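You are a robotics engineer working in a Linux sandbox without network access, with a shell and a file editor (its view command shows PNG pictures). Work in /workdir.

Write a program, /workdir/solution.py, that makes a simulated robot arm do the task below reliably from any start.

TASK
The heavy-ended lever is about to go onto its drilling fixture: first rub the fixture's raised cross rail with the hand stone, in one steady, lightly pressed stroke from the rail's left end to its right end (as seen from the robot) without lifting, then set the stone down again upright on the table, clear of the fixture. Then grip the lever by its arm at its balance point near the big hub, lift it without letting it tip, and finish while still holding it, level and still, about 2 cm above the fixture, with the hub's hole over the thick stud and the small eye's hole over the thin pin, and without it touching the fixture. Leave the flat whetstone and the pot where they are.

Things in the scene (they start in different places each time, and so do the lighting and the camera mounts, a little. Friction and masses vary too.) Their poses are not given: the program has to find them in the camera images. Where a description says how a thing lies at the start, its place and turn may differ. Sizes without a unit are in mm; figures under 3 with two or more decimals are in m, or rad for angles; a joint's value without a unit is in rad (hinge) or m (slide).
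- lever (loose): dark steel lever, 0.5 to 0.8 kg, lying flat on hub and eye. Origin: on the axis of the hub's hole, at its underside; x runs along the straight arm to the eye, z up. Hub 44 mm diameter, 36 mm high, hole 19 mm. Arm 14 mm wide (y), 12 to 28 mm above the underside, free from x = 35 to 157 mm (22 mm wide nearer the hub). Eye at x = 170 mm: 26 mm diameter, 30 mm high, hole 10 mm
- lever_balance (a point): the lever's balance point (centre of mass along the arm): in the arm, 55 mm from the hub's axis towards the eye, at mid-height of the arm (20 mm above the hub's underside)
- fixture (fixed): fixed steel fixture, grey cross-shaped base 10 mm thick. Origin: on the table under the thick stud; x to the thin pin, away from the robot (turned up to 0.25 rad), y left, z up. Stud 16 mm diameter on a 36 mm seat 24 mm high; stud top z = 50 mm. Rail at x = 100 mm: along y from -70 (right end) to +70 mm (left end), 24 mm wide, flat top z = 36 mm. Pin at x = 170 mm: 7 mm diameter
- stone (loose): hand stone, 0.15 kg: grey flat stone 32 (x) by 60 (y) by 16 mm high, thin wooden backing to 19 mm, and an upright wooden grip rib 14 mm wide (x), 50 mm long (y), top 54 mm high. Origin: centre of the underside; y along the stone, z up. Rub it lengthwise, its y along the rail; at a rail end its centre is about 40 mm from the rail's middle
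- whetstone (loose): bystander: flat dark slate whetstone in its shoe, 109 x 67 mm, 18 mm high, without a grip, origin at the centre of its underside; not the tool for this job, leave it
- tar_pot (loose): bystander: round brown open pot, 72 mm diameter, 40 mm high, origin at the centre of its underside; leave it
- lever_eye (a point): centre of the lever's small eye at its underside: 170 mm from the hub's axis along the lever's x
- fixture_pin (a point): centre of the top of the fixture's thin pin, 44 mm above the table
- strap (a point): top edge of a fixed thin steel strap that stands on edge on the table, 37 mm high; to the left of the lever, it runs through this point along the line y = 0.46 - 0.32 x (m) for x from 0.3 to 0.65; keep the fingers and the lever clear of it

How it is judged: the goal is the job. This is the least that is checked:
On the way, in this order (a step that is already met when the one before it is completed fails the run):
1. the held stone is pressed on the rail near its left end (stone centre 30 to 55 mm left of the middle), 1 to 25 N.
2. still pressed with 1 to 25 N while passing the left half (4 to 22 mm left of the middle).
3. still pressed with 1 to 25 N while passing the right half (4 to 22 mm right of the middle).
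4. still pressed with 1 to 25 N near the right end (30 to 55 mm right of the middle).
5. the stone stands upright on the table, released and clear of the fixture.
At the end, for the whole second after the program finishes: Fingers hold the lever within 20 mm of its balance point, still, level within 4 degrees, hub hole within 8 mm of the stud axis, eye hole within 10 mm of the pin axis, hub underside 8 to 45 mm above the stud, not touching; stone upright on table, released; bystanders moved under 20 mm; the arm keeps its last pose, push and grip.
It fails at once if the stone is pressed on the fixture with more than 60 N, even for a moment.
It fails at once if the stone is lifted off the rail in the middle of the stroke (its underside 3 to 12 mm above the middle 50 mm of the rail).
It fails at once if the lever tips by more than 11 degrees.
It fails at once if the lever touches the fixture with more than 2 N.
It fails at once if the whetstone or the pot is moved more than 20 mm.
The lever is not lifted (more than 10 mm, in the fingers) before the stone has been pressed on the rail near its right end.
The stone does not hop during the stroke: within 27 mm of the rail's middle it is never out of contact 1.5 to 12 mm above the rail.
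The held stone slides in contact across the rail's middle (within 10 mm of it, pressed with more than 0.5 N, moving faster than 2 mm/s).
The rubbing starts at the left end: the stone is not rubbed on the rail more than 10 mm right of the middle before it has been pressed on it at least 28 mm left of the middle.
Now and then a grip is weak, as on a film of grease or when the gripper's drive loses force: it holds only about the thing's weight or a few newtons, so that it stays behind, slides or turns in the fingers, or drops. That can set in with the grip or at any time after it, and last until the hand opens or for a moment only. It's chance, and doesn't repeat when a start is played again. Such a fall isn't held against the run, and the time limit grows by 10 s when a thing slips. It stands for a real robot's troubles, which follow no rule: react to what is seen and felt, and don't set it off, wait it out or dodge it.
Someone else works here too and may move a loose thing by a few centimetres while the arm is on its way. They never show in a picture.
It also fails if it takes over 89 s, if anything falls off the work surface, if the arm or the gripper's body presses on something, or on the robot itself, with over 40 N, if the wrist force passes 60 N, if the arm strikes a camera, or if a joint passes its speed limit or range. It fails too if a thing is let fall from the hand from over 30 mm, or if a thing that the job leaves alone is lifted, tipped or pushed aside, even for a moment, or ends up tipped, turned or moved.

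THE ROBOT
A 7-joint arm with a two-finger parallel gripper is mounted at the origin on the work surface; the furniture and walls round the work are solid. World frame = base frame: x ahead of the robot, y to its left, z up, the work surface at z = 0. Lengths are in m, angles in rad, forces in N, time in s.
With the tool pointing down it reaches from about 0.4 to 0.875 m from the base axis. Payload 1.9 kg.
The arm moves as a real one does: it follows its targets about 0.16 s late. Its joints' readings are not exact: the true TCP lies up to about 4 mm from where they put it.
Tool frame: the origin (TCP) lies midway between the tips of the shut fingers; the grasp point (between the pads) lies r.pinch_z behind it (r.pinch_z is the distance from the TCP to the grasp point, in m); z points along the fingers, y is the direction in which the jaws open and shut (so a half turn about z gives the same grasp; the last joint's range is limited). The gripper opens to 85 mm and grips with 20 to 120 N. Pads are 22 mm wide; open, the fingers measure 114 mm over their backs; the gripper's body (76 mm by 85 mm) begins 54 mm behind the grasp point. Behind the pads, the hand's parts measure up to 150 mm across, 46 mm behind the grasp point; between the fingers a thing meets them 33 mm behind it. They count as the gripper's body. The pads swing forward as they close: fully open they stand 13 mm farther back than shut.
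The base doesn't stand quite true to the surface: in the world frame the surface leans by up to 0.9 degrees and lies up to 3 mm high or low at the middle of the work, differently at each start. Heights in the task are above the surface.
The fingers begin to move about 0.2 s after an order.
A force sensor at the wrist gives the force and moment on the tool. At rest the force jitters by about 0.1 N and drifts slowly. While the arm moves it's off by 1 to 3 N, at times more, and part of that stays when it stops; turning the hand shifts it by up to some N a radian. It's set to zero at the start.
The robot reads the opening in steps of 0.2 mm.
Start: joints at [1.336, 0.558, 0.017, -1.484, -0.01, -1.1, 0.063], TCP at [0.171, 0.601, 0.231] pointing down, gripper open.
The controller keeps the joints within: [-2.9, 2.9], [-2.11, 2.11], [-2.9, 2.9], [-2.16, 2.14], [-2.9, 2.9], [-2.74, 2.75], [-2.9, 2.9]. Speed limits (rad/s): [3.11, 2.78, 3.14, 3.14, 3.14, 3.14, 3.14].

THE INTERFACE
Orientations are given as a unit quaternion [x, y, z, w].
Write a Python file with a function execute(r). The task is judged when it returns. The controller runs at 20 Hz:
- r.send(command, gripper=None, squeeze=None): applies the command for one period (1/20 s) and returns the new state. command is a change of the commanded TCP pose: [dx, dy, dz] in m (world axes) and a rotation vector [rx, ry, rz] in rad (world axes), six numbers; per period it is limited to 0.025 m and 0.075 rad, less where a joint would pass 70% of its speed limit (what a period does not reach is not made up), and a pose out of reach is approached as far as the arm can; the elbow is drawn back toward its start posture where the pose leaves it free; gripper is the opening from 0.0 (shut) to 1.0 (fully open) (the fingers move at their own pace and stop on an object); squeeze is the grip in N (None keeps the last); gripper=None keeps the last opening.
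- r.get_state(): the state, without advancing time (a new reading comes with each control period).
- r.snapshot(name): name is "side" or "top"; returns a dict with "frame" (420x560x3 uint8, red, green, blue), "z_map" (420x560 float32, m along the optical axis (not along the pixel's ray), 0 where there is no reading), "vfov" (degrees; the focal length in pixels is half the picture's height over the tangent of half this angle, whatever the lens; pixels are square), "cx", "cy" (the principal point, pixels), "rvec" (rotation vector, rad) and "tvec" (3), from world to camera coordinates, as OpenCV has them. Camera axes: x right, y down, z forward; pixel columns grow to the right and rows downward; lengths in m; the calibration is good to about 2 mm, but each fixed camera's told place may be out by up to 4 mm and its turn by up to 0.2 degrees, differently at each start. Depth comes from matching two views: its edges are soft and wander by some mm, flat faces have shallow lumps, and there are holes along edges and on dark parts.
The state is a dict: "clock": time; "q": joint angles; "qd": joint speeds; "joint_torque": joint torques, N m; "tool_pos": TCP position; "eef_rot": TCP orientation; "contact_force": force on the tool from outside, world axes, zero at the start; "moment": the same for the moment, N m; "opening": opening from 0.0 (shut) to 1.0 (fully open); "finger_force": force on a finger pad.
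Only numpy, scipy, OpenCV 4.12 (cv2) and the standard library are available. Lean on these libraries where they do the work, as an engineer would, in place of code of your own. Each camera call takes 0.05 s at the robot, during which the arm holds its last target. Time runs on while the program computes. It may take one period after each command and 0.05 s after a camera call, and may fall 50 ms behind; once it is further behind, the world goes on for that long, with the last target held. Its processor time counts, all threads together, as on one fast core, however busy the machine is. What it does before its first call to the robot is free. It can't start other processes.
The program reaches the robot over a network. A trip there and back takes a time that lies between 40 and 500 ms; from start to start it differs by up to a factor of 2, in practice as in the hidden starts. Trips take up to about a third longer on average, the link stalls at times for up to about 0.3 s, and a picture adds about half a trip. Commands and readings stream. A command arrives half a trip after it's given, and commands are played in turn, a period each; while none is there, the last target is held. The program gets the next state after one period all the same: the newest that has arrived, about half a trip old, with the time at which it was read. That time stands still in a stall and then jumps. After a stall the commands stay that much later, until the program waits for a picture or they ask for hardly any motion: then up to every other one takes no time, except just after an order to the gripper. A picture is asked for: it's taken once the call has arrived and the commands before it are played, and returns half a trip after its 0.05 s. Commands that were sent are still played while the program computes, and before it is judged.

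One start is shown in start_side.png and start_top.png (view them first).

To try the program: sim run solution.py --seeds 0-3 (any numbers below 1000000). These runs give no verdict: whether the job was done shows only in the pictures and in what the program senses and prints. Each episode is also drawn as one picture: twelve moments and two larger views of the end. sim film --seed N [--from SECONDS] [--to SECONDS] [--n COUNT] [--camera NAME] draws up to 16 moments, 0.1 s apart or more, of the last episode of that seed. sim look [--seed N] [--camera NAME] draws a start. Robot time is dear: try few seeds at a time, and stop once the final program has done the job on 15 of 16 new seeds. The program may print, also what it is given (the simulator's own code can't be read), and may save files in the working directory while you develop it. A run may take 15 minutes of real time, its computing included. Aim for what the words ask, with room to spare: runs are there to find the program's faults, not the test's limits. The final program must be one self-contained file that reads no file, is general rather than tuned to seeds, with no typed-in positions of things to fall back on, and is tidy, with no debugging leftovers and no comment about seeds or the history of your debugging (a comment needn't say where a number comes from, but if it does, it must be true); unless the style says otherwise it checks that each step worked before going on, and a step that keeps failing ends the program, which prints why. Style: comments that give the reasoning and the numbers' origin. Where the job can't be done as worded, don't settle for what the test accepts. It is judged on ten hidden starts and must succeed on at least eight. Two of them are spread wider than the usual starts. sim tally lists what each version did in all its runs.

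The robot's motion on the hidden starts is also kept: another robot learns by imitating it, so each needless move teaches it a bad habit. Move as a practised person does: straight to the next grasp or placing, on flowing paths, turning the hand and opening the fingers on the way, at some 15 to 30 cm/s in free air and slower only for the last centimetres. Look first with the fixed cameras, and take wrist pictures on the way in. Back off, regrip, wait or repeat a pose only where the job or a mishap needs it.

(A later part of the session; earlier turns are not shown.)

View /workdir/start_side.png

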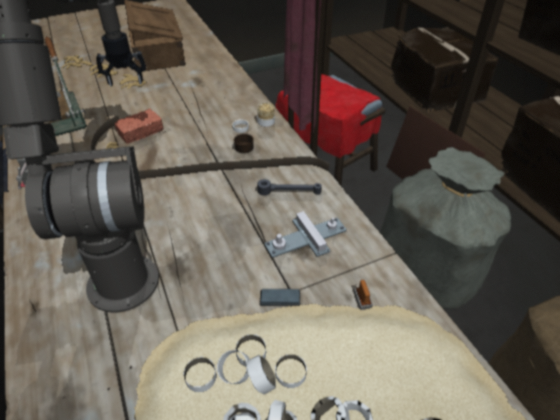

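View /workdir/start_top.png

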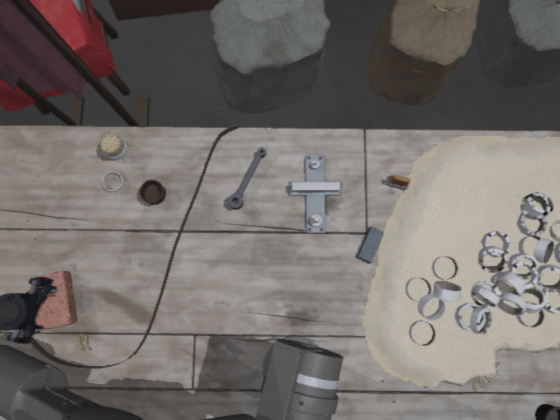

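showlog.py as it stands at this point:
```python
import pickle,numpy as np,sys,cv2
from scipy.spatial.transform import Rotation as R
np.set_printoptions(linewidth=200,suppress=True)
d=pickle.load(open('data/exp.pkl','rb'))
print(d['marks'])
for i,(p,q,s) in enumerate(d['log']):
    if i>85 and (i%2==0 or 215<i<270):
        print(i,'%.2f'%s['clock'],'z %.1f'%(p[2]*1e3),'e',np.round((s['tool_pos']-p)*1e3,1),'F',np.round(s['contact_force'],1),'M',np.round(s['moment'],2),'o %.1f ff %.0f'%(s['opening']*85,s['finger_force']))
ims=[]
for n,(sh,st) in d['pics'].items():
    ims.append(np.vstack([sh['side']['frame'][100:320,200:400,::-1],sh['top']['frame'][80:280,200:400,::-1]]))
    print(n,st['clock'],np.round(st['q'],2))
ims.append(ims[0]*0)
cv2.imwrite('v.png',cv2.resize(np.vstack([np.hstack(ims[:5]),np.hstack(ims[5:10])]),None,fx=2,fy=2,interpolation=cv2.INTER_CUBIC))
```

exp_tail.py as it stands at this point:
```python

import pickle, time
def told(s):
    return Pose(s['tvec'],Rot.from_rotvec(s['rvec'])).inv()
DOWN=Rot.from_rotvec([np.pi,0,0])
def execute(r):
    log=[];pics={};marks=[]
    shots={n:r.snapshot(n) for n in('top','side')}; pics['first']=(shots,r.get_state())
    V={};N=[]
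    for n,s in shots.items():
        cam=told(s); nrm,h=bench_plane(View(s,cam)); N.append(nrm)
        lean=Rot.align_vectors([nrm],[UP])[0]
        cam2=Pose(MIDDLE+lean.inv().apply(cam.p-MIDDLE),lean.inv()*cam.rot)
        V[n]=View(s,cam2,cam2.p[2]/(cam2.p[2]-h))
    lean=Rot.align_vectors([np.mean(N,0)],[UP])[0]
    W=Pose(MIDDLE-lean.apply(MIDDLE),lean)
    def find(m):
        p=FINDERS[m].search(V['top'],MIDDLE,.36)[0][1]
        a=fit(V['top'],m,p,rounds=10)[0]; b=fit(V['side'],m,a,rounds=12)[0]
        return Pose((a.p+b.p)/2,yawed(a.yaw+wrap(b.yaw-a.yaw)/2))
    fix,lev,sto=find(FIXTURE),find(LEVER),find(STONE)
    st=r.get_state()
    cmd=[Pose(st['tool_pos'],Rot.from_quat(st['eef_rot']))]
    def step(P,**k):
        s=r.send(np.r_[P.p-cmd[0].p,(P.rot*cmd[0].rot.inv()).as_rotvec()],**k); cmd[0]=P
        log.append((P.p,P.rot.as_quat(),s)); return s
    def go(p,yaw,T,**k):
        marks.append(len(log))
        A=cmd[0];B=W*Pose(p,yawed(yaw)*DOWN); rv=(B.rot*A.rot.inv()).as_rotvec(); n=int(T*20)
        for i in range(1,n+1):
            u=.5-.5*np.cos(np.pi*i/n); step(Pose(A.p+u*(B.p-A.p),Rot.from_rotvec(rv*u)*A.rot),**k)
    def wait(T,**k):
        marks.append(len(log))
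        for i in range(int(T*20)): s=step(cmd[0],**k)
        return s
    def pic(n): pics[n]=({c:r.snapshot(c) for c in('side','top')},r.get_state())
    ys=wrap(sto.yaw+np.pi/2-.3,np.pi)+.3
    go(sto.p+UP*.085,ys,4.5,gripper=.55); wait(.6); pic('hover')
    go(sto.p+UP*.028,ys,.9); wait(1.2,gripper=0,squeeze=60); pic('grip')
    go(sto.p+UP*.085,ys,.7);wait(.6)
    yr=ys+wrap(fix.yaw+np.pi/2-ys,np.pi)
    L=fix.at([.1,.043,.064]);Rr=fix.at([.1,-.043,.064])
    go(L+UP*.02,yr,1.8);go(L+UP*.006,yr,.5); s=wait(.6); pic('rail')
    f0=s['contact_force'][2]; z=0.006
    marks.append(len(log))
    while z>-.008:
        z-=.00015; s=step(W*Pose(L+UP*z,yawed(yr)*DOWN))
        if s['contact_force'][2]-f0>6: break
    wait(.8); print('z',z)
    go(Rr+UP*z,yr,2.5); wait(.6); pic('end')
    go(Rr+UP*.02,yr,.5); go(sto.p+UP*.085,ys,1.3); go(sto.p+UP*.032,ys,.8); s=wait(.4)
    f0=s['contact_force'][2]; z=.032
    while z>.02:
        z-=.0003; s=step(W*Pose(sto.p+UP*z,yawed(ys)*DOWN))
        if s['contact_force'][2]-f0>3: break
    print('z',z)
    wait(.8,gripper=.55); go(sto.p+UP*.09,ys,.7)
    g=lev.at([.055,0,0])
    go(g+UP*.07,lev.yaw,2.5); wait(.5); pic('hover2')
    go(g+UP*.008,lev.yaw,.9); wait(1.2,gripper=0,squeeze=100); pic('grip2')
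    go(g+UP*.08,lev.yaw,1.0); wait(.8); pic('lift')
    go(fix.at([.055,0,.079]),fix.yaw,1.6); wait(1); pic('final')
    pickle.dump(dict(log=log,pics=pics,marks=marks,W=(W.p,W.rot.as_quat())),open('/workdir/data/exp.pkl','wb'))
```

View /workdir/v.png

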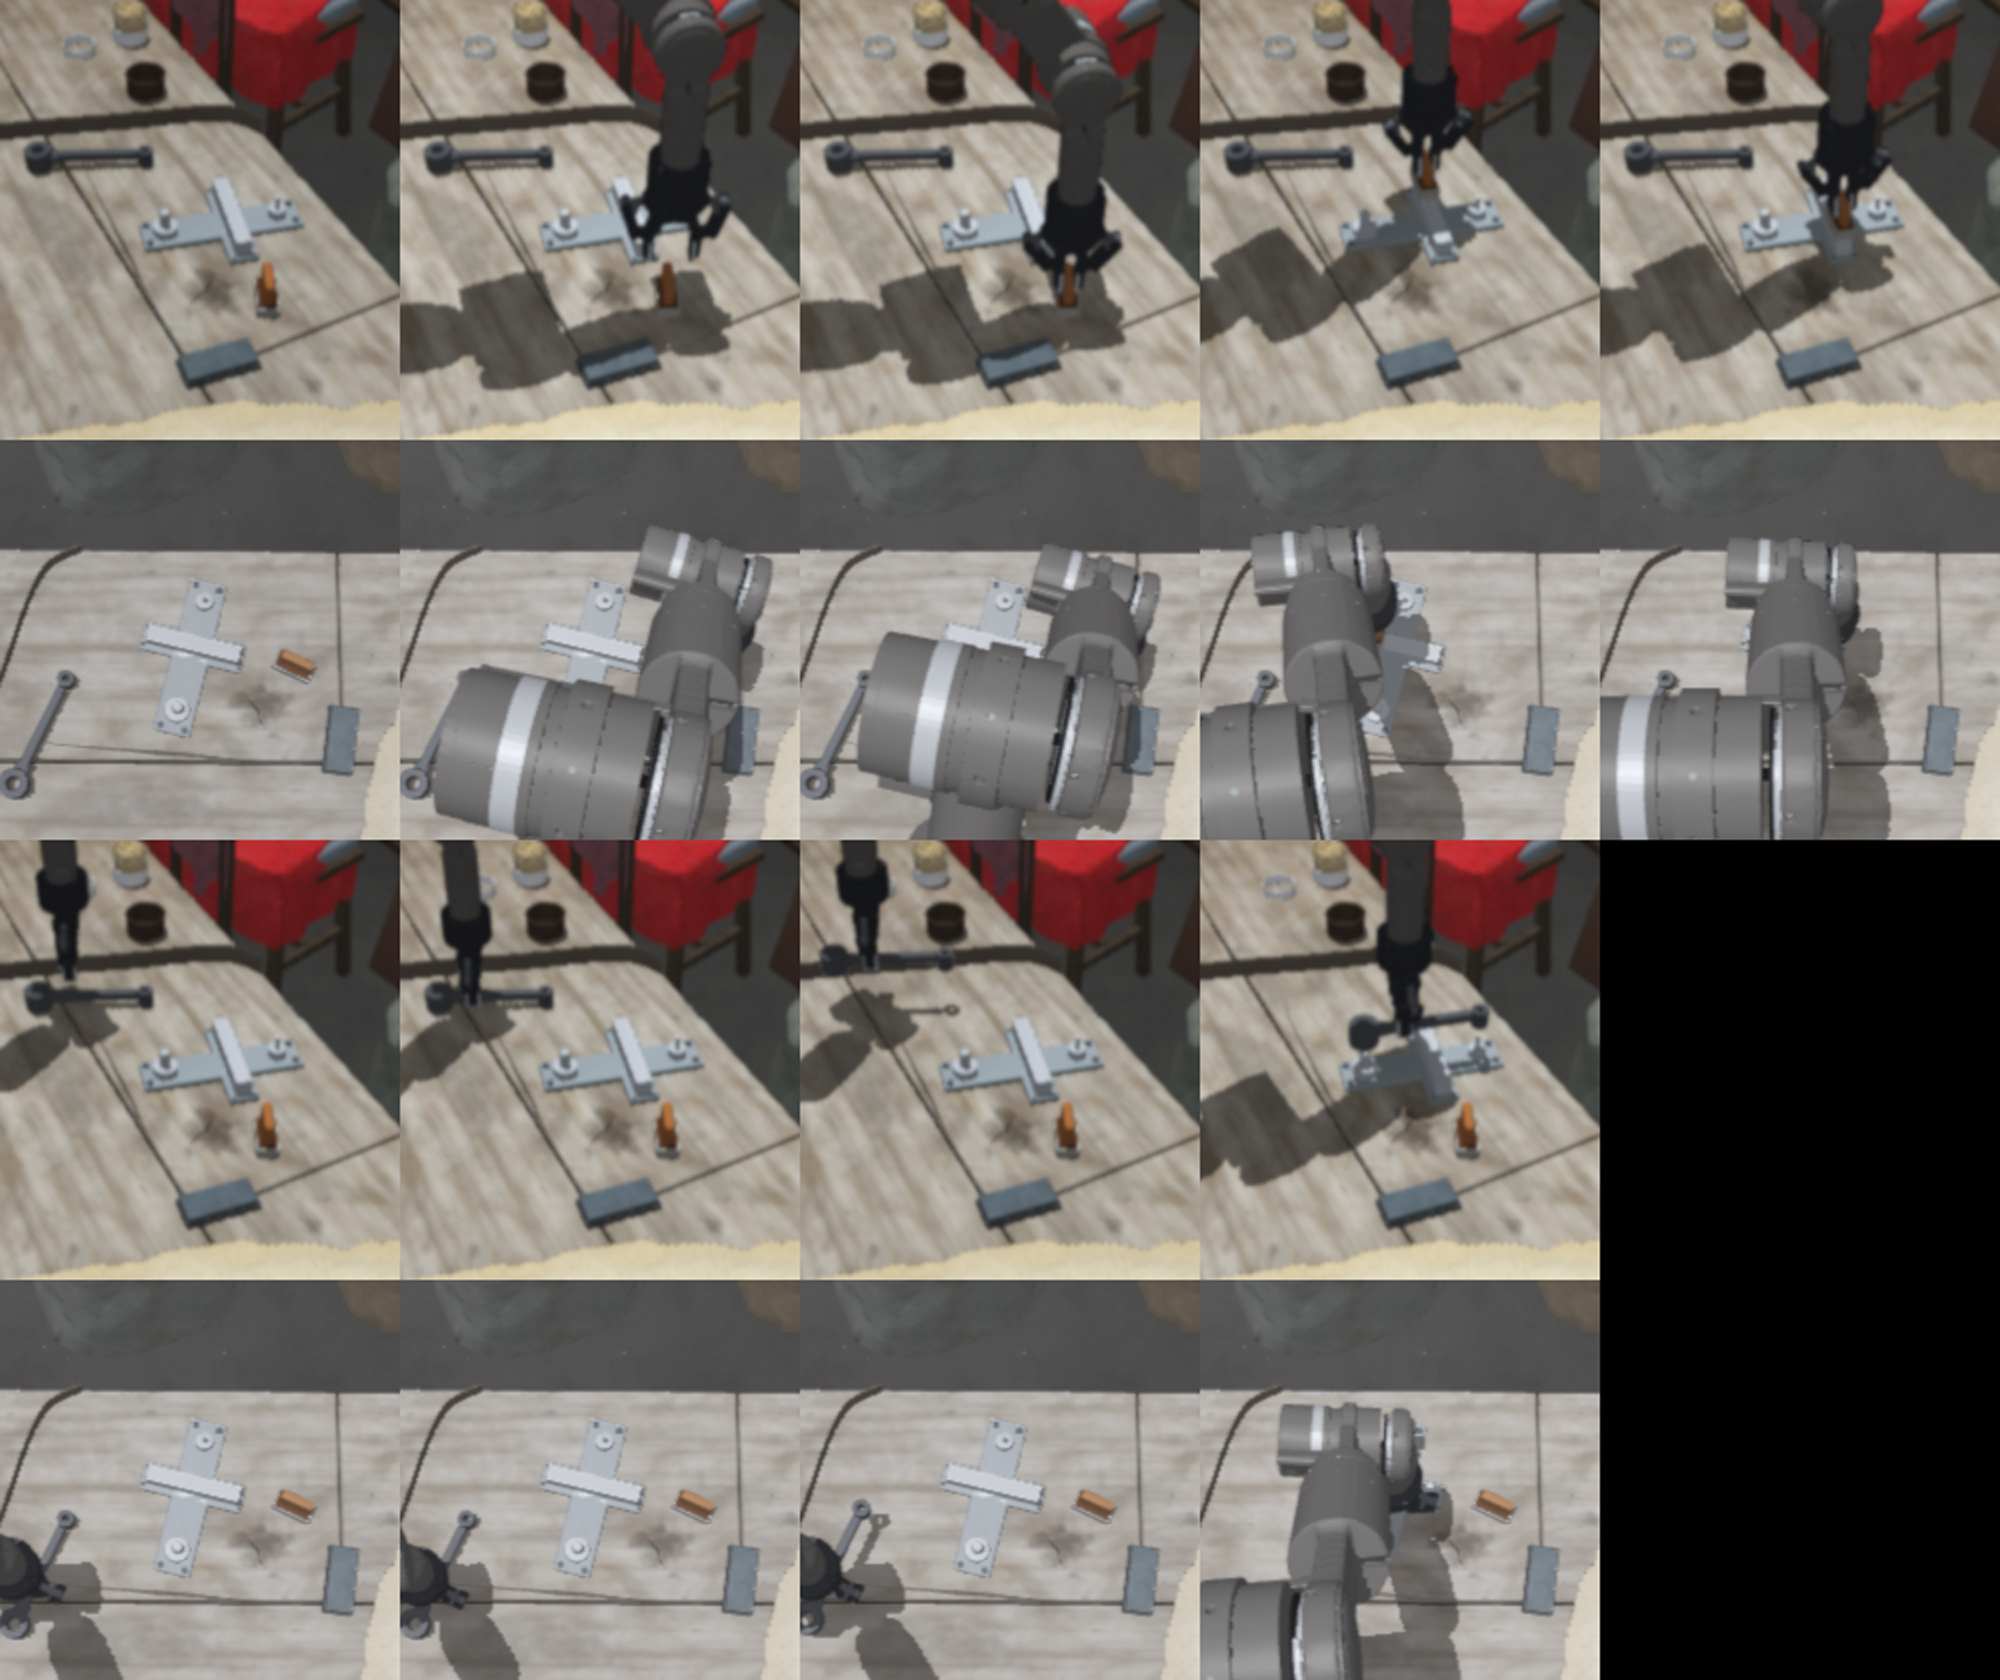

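```bash
cd /workdir; cat > sl2.py <<'E'
import pickle,numpy as np,sys
from scipy.spatial.transform import Rotation as R
np.set_printoptions(linewidth=200,suppress=True)
d=pickle.load(open('data/exp.pkl','rb'))
for rng in (range(126,145,2),range(216,272,5),range(272,312,2),range(312,356,6),range(432,452,2)):
  q0=d['log'][rng[0]][2]['q']
  for i in rng:
    p,q,s=d['log'][i]
    print(i,'ez %.2f'%((s['tool_pos']-p)[2]*1e3),'er',np.round((R.from_quat(s['eef_rot'])*R.from_quat(q).inv()).as_rotvec()*1e3).astype(int),'Fz %.0f'%s['contact_force'][2],'dq',np.round((s['q']-q0)*1e3,1),'T',np.round(s['joint_torque'][:6],1))
  print()
E
python3 sl2.py | sed 's/  */ /g'
```

```text
126 ez 1.58 er [1 0 0] Fz -0 dq [0. 0. 0. 0. 0. 0. 0.] T [-14.1 -37.4 6.3 -4.1 -1.1 2. ]
128 ez 1.33 er [ 1 -1 0] Fz -0 dq [-0.6 0.1 0.9 -0.4 -0. 1.6 0. ] T [-14.3 -35.1 6.4 -4.4 -1.6 2. ]
130 ez 1.21 er [ 2 -1 0] Fz -0 dq [-0.9 0.1 1.4 -0.7 -0. 2.1 0. ] T [-14.3 -35.3 6.4 -4.3 -2. 2. ]
132 ez 1.22 er [ 2 -2 0] Fz 23 dq [-1.5 -0. 2.2 -0.7 -0.1 2.5 0. ] T [-14.9 -35.8 7.1 -4.8 -2.9 1.9]
134 ez 1.23 er [ 2 -2 0] Fz 18 dq [-1.8 -0.1 2.5 -0.8 -0.1 2.5 -0. ] T [-14.9 -36.7 7.7 -5.4 -3.5 2. ]
136 ez 1.21 er [ 2 -2 0] Fz 23 dq [-2.3 -0.2 3. -0.8 -0.1 2.5 0. ] T [-14.7 -37.6 8.3 -5.9 -4.2 2.1]
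138 ez 1.20 er [ 3 -2 0] Fz 27 dq [-2.6 -0.2 3.3 -0.8 -0.1 2.5 -0. ] T [-14.7 -38.3 8.7 -6.3 -4.6 2.1]
140 ez 1.19 er [ 3 -2 -1] Fz 30 dq [-3. -0.2 3.6 -0.8 -0.1 2.4 0.7] T [-14.7 -39.1 9.1 -6.7 -5.1 2.2]
142 ez 1.18 er [ 3 -2 0] Fz 35 dq [-3.2 -0.3 4.4 -0.9 -1.8 2.3 1.7] T [-15.5 -40.1 8.9 -7.2 -4.3 2.2]
144 ez 0.43 er [ 2 -2 0] Fz 45 dq [-4.4 -0.4 6.2 -0.8 -4.4 2.2 4. ] T [-15.9 -42.5 9.5 -8.6 -4.3 2.5]

216 ez 10.29 er [1 1 0] Fz -1 dq [0. 0. 0. 0. 0. 0. 0.] T [ 13.4 -27. 4.5 18.1 -3.8 2. ]
221 ez 2.85 er [ 1 -3 1] Fz -2 dq [ 0.8 12.9 0. -0. 0.1 16.9 0. ] T [ 13.5 -38.4 0.9 4.1 -1.6 1.9]
226 ez 1.97 er [ 1 -4 3] Fz -1 dq [ 1.7 14. -0. -1.1 -0. 20.4 -1.6] T [ 13.4 -34.2 -5.6 -2.9 1.5 1.9]
231 ez 1.75 er [ 2 -1 0] Fz -1 dq [ 2.7 13.9 -3.4 -4.8 4.7 20.6 -3.7] T [ 13.3 -27. -14. -2.4 3.6 2.2]
236 ez 1.66 er [2 0 0] Fz -1 dq [ 2.7 15.5 -3.9 -4.7 5.2 21.5 -4.1] T [ 14.9 -32.7 -14.1 -2.7 3.7 2.2]
241 ez 1.91 er [ 2 -1 0] Fz -1 dq [ 3.2 16.4 -4.7 -4.8 6.1 23. -4.7] T [ 13.3 -31.9 -13.9 -3.3 3.7 2. ]
246 ez 1.96 er [ 2 -1 0] Fz -2 dq [ 4.3 17.6 -5.3 -4.8 6.8 24.3 -5.4] T [ 13.3 -32.1 -14. -4.1 3.7 2. ]
251 ez 2.08 er [ 2 -1 0] Fz -1 dq [ 4.4 18.8 -5.9 -4.8 7.5 25.6 -6. ] T [ 13.4 -32.2 -14. -5.3 3.7 2. ]
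256 ez 1.74 er [2 1 0] Fz -1 dq [ 4.6 20.1 -6.4 -6.3 8.1 26.9 -6.6] T [ 13.4 -32.1 -14.1 -1.8 3.7 2.1]
261 ez 1.71 er [2 0 0] Fz -1 dq [ 5. 21.4 -6.9 -6.5 8.7 28.4 -7. ] T [ 13.4 -32.2 -14.1 -0.3 3.7 2. ]
266 ez 1.76 er [2 0 0] Fz -2 dq [ 5.3 22.6 -7.4 -6.5 9.3 29.8 -7.5] T [ 13.4 -32.3 -14.1 1.3 3.6 2. ]
271 ez 1.83 er [2 0 0] Fz -1 dq [ 5.6 23.8 -7.8 -6.5 9.8 31.2 -8. ] T [ 13.4 -32.3 -14.1 2.5 3.7 2. ]

272 ez 1.90 er [2 0 0] Fz -1 dq [0. 0. 0. 0. 0. 0. 0.] T [ 13.4 -32.3 -14.1 2.6 3.7 2. ]
274 ez 2.01 er [1 0 0] Fz 6 dq [ 0.2 0.4 -0.3 0. 0.1 0.3 -0.2] T [ 13. -29.5 -13.9 3. 3.8 2.3]
276 ez 2.01 er [1 0 0] Fz 10 dq [ 0.4 0.4 -0.4 0. 0. 0.3 -0.4] T [ 12.9 -27. -13.8 3. 4. 2.6]
278 ez 2.00 er [1 0 0] Fz 14 dq [ 0.6 0.4 -0.7 0. 0.1 0.4 -0.5] T [ 12.6 -24.6 -13.7 2.8 4.1 3. ]
280 ez 1.99 er [1 0 0] Fz 16 dq [ 0.6 0.5 -0.8 0.1 0.1 0.4 -0.5] T [ 12.5 -23.8 -13.6 2.7 4.2 3.2]
282 ez 1.98 er [1 0 1] Fz 18 dq [ 0.9 0.5 -1. 0.1 0.1 0.5 -0.7] T [ 12.3 -22.9 -13.6 2.7 4.4 3.2]
284 ez 1.97 er [1 0 1] Fz 18 dq [ 1. 0.6 -1.1 0.1 0.1 0.5 -0.8] T [ 12.3 -22.7 -13.7 2.8 4.5 3.2]
286 ez 1.96 er [1 0 1] Fz 18 dq [ 1.1 0.6 -1.2 0. 0.1 0.6 -1. ] T [ 12.2 -22.6 -13.7 2.9 4.6 3.3]
288 ez 1.98 er [1 0 1] Fz 18 dq [ 1.2 0.6 -1.5 0.1 0.5 0.7 -1. ] T [ 12.3 -22.4 -13.4 3. 4. 3.2]
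290 ez 1.99 er [1 0 0] Fz 19 dq [ 1.3 0.6 -1.8 0.1 1.4 0.9 -1.5] T [ 12.7 -22.2 -13. 3.1 3.7 3. ]
292 ez 1.99 er [1 0 0] Fz 19 dq [ 1.3 0.6 -1.8 0.1 1.5 0.9 -1.5] T [ 13.1 -22. -13.5 3.2 3.9 3. ]
294 ez 2.00 er [1 0 0] Fz 19 dq [ 1.3 0.6 -1.8 0.1 1.5 0.9 -1.5] T [ 13.3 -21.9 -13.8 3.3 3.9 3. ]
296 ez 2.01 er [2 0 0] Fz 19 dq [ 1.2 0.6 -1.8 0.1 1.6 1. -1.8] T [ 12.4 -22.2 -14.1 3.1 4. 3. ]
298 ez 2.02 er [2 0 1] Fz 19 dq [ 1.3 0.6 -1.8 0.1 1.7 1. -2.4] T [ 8.9 -23.4 -14.4 2.1 4. 3.1]
300 ez 2.06 er [ 2 -1 2] Fz 20 dq [ 1.2 0.6 -1.8 0.1 1.7 1.2 -4. ] T [ 1.7 -26.3 -14.7 -0.3 4.1 3.3]
302 ez 2.11 er [ 2 -1 4] Fz 18 dq [ 1.3 0.6 -2.3 0. 2.7 1.8 -6.7] T [ -8.8 -30.6 -13.5 -4. 3.5 3.4]
304 ez 2.13 er [ 2 -2 7] Fz 18 dq [ 1.2 0.6 -2.5 -0. 2.7 2.6 -10.2] T [-19.3 -35.9 -13.6 -7.8 3.7 3.4]
306 ez 2.12 er [ 2 -4 9] Fz 35 dq [ -0.4 0.3 -2.5 -0.8 2.7 5. -13.9] T [-21.6 -41.3 -14. -10.6 3.8 2.7]
308 ez 2.09 er [ 2 -6 11] Fz 51 dq [ -4.6 0.1 -2.5 -1.5 2.7 7.3 -19.8] T [-22.7 -49.4 -14.5 -15.4 4.1 2.3]
310 ez 2.12 er [ 2 -7 12] Fz 49 dq [-10.1 -0.7 -2.5 -3.6 2.7 10.1 -26.1] T [-22.3 -47.2 -15. -16.5 4.3 1.7]

312 ez 2.14 er [ 2 -8 12] Fz 48 dq [0. 0. 0. 0. 0. 0. 0.] T [-21.7 -46.8 -15.4 -16.6 4.5 1.5]
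318 ez 2.19 er [ 3 -8 11] Fz 49 dq [-22.9 -4.8 -0. -11.2 2.1 6.5 -24.3] T [-21.8 -45.5 -16.9 -17. 3.5 1.5]
324 ez 2.20 er [ 3 -9 12] Fz 50 dq [-49.4 -9.7 -0. -22.9 3.1 13. -52.1] T [-20.9 -44.3 -18.4 -17. 3.6 1.5]
330 ez 2.21 er [ 3 -8 11] Fz 50 dq [-72.8 -13.4 -1.6 -32.3 4. 18.1 -77. ] T [-21.1 -44.3 -15.7 -16.9 3.5 1.6]
336 ez 2.20 er [ 3 -8 11] Fz 51 dq [ -95.2 -16.6 -2.4 -40.1 5. 22.4 -100.7] T [-20.5 -43.6 -15.9 -16.8 3.5 1.7]
342 ez 2.15 er [ 2 -8 11] Fz 51 dq [-108. -18.1 -3.3 -44.1 6.1 24.6 -115.1] T [-20. -43.2 -15.9 -16.7 3.5 1.7]
348 ez 2.12 er [ 2 -8 11] Fz 51 dq [-111.7 -18.4 -4.4 -45.1 7.3 25.3 -120.6] T [-20.1 -42.7 -16. -16.6 3.5 1.7]
354 ez 0.13 er [ 2 -8 10] Fz 43 dq [-111.8 -18.3 -6.6 -45.3 9.2 25.5 -122.9] T [-16.5 -40.4 -15.6 -15. 3.6 1.4]

432 ez 4.04 er [ 2 -1 -1] Fz -1 dq [0. 0. 0. 0. 0. 0. 0.] T [-14.3 -31.8 6.5 -4.1 -4.7 2. ]
434 ez 3.94 er [ 2 -1 -1] Fz -1 dq [-0.3 1.1 0.6 -0.3 -0.9 1.3 0.4] T [-14.3 -32.6 6.4 -4.1 -4.7 2. ]
436 ez 4.15 er [ 2 -1 0] Fz 16 dq [-0.4 1.3 0.8 -0.3 -1.4 1.3 0.7] T [-15.4 -25.6 7.1 -4.8 -4.7 2.7]
438 ez 4.11 er [ 2 -1 0] Fz 18 dq [-0.6 1.3 1. -0.3 -1.7 1.3 0.9] T [-15.4 -21.1 7.3 -5.3 -4.7 3.4]
440 ez 4.07 er [ 2 -1 0] Fz 34 dq [-0.7 1.4 1.3 -0.2 -2.2 1.2 1.3] T [-16. -17.9 7.9 -6.1 -4.6 4.3]
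442 ez 4.07 er [ 2 -1 0] Fz 41 dq [-0.8 1.4 1.4 -0.2 -2.5 1.1 1.5] T [-16.6 -12.4 8.4 -6.6 -4.6 5. ]
444 ez 4.03 er [2 0 0] Fz 50 dq [-0.9 1.5 1.6 -0.2 -2.9 1.1 1.9] T [-17.1 -9.1 8.8 -7.2 -4.6 5.6]
446 ez 4.02 er [2 0 0] Fz 51 dq [-1. 1.5 1.8 -0.2 -3.1 1.1 2. ] T [-17.1 -8.7 9. -7.4 -4.5 5.8]
448 ez 1.92 er [ 1 -3 0] Fz 0 dq [-1.8 4.5 3.1 -1.5 -3.3 8.5 2.1] T [-13.9 -36. 6. -3.8 -4.8 1.6]
450 ez 0.82 er [ 2 -1 -1] Fz 0 dq [-2.2 6.3 3.6 -2. -3.2 8.5 2.7] T [-14.2 -36.2 6.4 -4.2 -5.3 1.5]
```

```bash
cd /workdir; cp data/exp.pkl data/exp0.pkl; cat > kin.py <<'E'
import pickle,numpy as np
from scipy.spatial.transform import Rotation as R
from scipy.optimize import least_squares
d=pickle.load(open('data/exp0.pkl','rb'))
Q=np.array([s['q'] for _,_,s in d['log']]);P=np.array([s['tool_pos'] for _,_,s in d['log']]);O=R.from_quat([s['eef_rot'] for _,_,s in d['log']])
def frames(Q):
    Rs=[];r=R.identity(len(Q))
    for k,ax in enumerate(([0,0,1],[0,1,0],[0,0,1],[0,-1,0],[0,0,1],[0,-1,0],[0,0,1])):
        r=r*R.from_rotvec(Q[:,k:k+1]*ax);Rs.append(r)
    return Rs
Rs=frames(Q); print((Rs[-1].inv()*O).as_rotvec()[::100].round(3))
A=np.concatenate([np.tile(np.eye(3)[None,:,2:],(len(Q),1,1))]+[Rs[k].as_matrix()[:,:,c] for k,c in((1,[0,2]),(3,[0,2]),(5,[2]))],2).reshape(-1,6)
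x=np.linalg.lstsq(A,P.ravel(),rcond=None)[0];print(x.round(4),np.std(A@x-P.ravel()))
E
python3 kin.py
cat > arm.py <<'E'


# ---------------------------------------------------------------- motion

PERIOD = 0.05
FULL_OPENING = 0.085
POINTING_DOWN = Rot.from_rotvec([np.pi, 0, 0])


class Leg:
    """Progress from 0 to 1 over a distance: steady speed between two smooth ramps."""

    def __init__(self, distance, speed, start=0.0, ramp=0.45):
        self.start = start
        self.ramp = min(ramp, 0.15 + np.sqrt(abs(distance) / speed * ramp) / 2)
        self.cruise = max(abs(distance) / speed, self.ramp)
        self.end = start + self.cruise + self.ramp

    def __call__(self, t):
        def ramped(u):
            early = np.clip(u, 0, self.ramp)
            return early / 2 - self.ramp / (2 * np.pi) * np.sin(np.pi * early / self.ramp) + max(u - self.ramp, 0)
        return (ramped(t - self.start) - ramped(t - self.start - self.cruise)) / self.cruise


class Arm:
    def __init__(self, r, bench):
        self.r, self.bench = r, bench
        self.state = None
        self.read(r.get_state())
        self.target = self.tool
        self.log = []

    def read(self, state):
        self.fresh = self.state is None or state["clock"] > self.state["clock"]
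        self.state = state
        self.tool = self.bench.inv() * Pose(state["tool_pos"], Rot.from_quat(state["eef_rot"]))
        self.push = state["contact_force"][2]
        self.gap = state["opening"] * FULL_OPENING

    def step(self, target=None, **hand):
        target = target or self.target
        change = [target.p - self.target.p, (target.rot * self.target.rot.inv()).as_rotvec()]
        self.target = target
        self.read(self.r.send(self.bench.rot.apply(change).ravel(), **hand))
        self.log.append((target.p, target.rot.as_quat(), self.tool.p, self.tool.rot.as_quat(), self.state))

    def wait(self, seconds, **hand):
        for _ in range(round(seconds / PERIOD)):
            self.step(**hand)

    def go(self, goal, speed=0.25, **hand):
        a = self.target
        turn = (goal.rot * a.rot.inv()).as_rotvec()
        leg = Leg(max(np.linalg.norm(goal.p - a.p), np.linalg.norm(turn) * speed), speed)
        for t in np.arange(PERIOD, leg.end + PERIOD, PERIOD):
            u = leg(t)
            self.step(Pose(a.p + u * (goal.p - a.p), Rot.from_rotvec(u * turn) * a.rot), **hand)
E
cat > exp_tail.py <<'E'

import pickle, time
def told(s):
    return Pose(s['tvec'],Rot.from_rotvec(s['rvec'])).inv()
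WRIST=0.38
def stroke(arm,mid,marks,keep=0.0025,land=0.012,sink=0.0025,speed=0.022,goal=9):
    """mid: tool pose at the middle of the rail, in contact. x axis = to the left."""
    along=-mid.axis(0); out=mid.p*[1,1,0]/np.linalg.norm(mid.p[:2]); tan=np.cross(out,UP)
    rho=lambda s:along@((mid.p+along*s)*[1,1,0])/np.linalg.norm((mid.p+along*s)[:2])
    sign=1 if rho(0)>-0.03 else -1
    extra=lambda s,v,need:sign*max(0,need-sign*rho(s)*v)/WRIST
    pose=lambda s,z,roll:Pose(mid.p+along*s+UP*z,Rot.from_rotvec(-tan*roll)*mid.rot)
    if sign>0: land=0.005
    v0=0.008; z=0.004; s=-0.060
    roll=-extra(s,v0,land)*(z/sink+.7)-sum(extra(u,speed,keep) for u in np.arange(-.044,.044,speed*PERIOD))*PERIOD/2
    arm.go(pose(s,z+.008,roll)); arm.go(pose(s,z,roll),.03); arm.wait(.4)
    marks.append((len(arm.log),mid.p,along,rho(0)))
    zero=np.mean([l[-1]['contact_force'][2] for l in arm.log[-4:]])
    while z>-.008 and arm.push-zero<2:
        if arm.fresh:
            s+=v0*PERIOD; z-=sink*PERIOD; roll+=extra(s,v0,land)*PERIOD
        arm.step(pose(s,z,roll))
    v=v0
    while s<0.044:
        v=min(v+.03*PERIOD,speed,np.sqrt(2*.06*(.0445-s)))
        s+=v*PERIOD; roll+=extra(s,v,keep)*PERIOD
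        if arm.fresh: z+=(arm.push-zero-goal)*0.08e-3*PERIOD
        arm.step(pose(s,z,roll))
    arm.wait(.2)
    arm.go(pose(s,.012,0),.1)
    marks.append(len(arm.log))
def execute(r):
    marks=[]
    shots={n:r.snapshot(n) for n in('top','side')}
    V={};N=[]
    for n,s in shots.items():
        cam=told(s); nrm,h=bench_plane(View(s,cam)); N.append(nrm)
        lean=Rot.align_vectors([nrm],[UP])[0]
        cam2=Pose(MIDDLE+lean.inv().apply(cam.p-MIDDLE),lean.inv()*cam.rot)
        V[n]=View(s,cam2,cam2.p[2]/(cam2.p[2]-h))
    lean=Rot.align_vectors([np.mean(N,0)],[UP])[0]
    W=Pose(MIDDLE-lean.apply(MIDDLE),lean)
    def find(m):
        p=FINDERS[m].search(V['top'],MIDDLE,.36)[0][1]
        a=fit(V['top'],m,p,rounds=10)[0]; b=fit(V['side'],m,a,rounds=12)[0]
        return Pose((a.p+b.p)/2,yawed(a.yaw+wrap(b.yaw-a.yaw)/2))
    fix,sto=find(FIXTURE),find(STONE)
    arm=Arm(r,W); H=lambda p,y:Pose(p,yawed(y)*POINTING_DOWN)
    try:
        ys=wrap(sto.yaw+np.pi/2-1.5,np.pi)+1.5
        arm.go(H(sto.p+UP*.085,ys),gripper=.55); arm.go(H(sto.p+UP*.028,ys),.1); arm.wait(.1); marks.append(len(arm.log)); arm.wait(.9,gripper=0,squeeze=20)
        zg=arm.tool.p[2]; arm.go(H(sto.p+UP*.095,ys),.15); marks.append(len(arm.log))
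        arm.go(H(fix.at([.1,.05,.095]),fix.yaw+np.pi/2))
        stroke(arm,H(fix.at([.1,0,.036+zg]),fix.yaw+np.pi/2),marks)
        arm.go(H([.58,-.15,.085],fix.yaw+np.pi/2))
        c=np.array([.58,-.18,zg]); az=np.arctan2(c[1],c[0])
        for a in (0.3,0.0,-0.06,-0.45):
            stroke(arm,H(c,az+a+np.pi/2),marks)
        marks.append(len(arm.log))
        P=arm.target; arm.go(Pose([*P.p[:2],zg+.003],P.rot),.03)
        z0=arm.push
        for i in range(50):
            arm.step(arm.target.shifted(-UP*.0002))
            if arm.push-z0>32: break
        arm.go(arm.target.shifted(UP*.004),.05,gripper=.5); arm.wait(.3)
    finally:
        pickle.dump(dict(log=arm.log,marks=marks,zg=zg),open('/workdir/data/exp.pkl','wb'))
E
cat vision.py arm.py exp_tail.py > exp.py; sim run exp.py --seeds 0-0
cat > plot.py <<'E'
import numpy as np,cv2
def panel(series,lo,hi,title,w=380,h=190,x=None):
    im=np.full((h,w,3),255,np.uint8)
    for g in np.linspace(lo,hi,7):
        y=int((hi-g)/(hi-lo)*(h-1)); im[y]=220; cv2.putText(im,'%.3g'%g,(0,max(y,10)),0,.35,(0,0,0))
    for s,c in zip(series,((255,0,0),(0,0,255),(0,150,0),(200,0,200),(0,150,200),(0,0,0))):
        s=np.asarray(s,float); X=np.linspace(0,w-1,len(s))
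        cv2.polylines(im,[np.int32(np.c_[X,np.clip((hi-s)/(hi-lo)*(h-1),-5,h+5)])],False,c,1,cv2.LINE_AA)
    for k in range(0,len(series[0]),20): im[-6:,int(k/len(series[0])*w)]=0
    cv2.putText(im,title,(40,12),0,.42,(0,0,0)); im[:,-1]=0;im[-1]=0
    return im
E
cat > sl3.py <<'E'
import pickle;from plot import *
np.set_printoptions(linewidth=200,suppress=True)
d=pickle.load(open('data/exp.pkl','rb'));L=d['log'];M=d['marks'];print(d['zg'])
F=np.array([l[4]['contact_force'][2] for l in L]);T=np.array([l[4]['joint_torque'] for l in L]);Q=np.array([l[4]['q'] for l in L]);C=np.array([l[0] for l in L]);P=np.array([l[2] for l in L])
print('grip',F[M[0]:M[1]].round(0)); cols=[]
for k,m in enumerate(M):
    if isinstance(m,tuple):
        a,b=m[0],M[k+1]; 
        cols.append(np.vstack([panel([F[a:b]],-5,55,'F rho %.2f'%m[3]),panel([(C[a:b,2]-m[1][2])*1e3,(P[a:b,2]-m[1][2])*1e3],-6,6,'z cmd/act'),panel([(C[a:b]-m[1])@m[2]*1e3,(P[a:b]-m[1])@m[2]*1e3,10*(P[a:b]-m[1])@np.cross(m[2],[0,0,1])*1e3],-60,60,'s, lat x10'),panel([T[a:b,0],T[a:b,1]+55,T[a:b,3]-15,T[a:b,2]],-45,45,'T1,T2+55,T4-15,T3'),panel([(Q[a:b,k]-Q[a,k])*1e3 for k in(1,3,2)],-60,60,'q2,q4,q3')]))
cv2.imwrite('v.png',np.hstack(cols))
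print(F[M[-1]:].round(0)); print((P[M[-1]:,2]*1e3).round(1))
E
python3 sl3.py
```

View /workdir/v.png

```text
[[-0.     0.     3.142]
 [-0.     0.     3.142]
 [ 0.     0.     3.142]
 [-0.    -0.     3.142]
 [-0.     0.     3.142]
 [ 0.     0.     3.142]
 [ 0.     0.     3.142]]
[-2.1399 -0.0305  0.557   0.0666  0.4611 -2.1591] 0.009013199920863567
seed 0: ran (59.43 s, 0.05 s of it while the program computed)
  peaks (forces smoothed over 0.04 s; joint_speed as a share of its limit): {'wrist_N': 51.1, 'joint_speed': 0.32}
seed 0 drawn, picture: /workdir/pics/film_14_0.png
1 run
0.028741049417324683
grip [-0. -0. -0.  0.  0. -0.  0. -0. -0. -0. -0. -0.  6.  9. 12. 15. 15. 18. 21. 24. 25. 26. 27. 33. 31. 26. -2. -2. -2. -2. -1. -1. -1. -2. -1.]
[-1. -1. -1. -1. -1. -2. -2. -2. -2. -2. -2. -1. -1. -1. -1. -1. -1. -2. -1. -1. -1. -1. -1. -1. -1. -1. -1. -1. -1. -1. -1. -2. -2. -2. -2. -2. -1. -1. -1. -1.  1.  5.  9.  9.  9. 13. 23. 25. 25.
 25. 28. 39. 41. 42. 44. 48. 49. 51. 50. 50.  2. -1.  0.  0.  0.  0. -0. -0.]
[33.2 35.2 37.  38.7 39.1 39.8 39.9 40.2 40.7 40.9 41.1 41.1 40.5 39.3 37.7 35.8 34.7 33.9 33.3 33.  32.8 32.7 32.6 32.3 32.1 31.9 31.6 31.5 31.2 30.9 30.7 30.6 30.3 30.2 30.  29.9 29.6 29.4 29.2
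 29.  28.8 28.8 28.8 28.8 28.8 28.8 28.7 28.7 28.7 28.7 28.7 28.7 28.7 28.7 28.7 28.6 28.6 28.6 28.6 28.6 27.8 27.1 27.  26.9 26.9 26.9 26.9 26.9]
```

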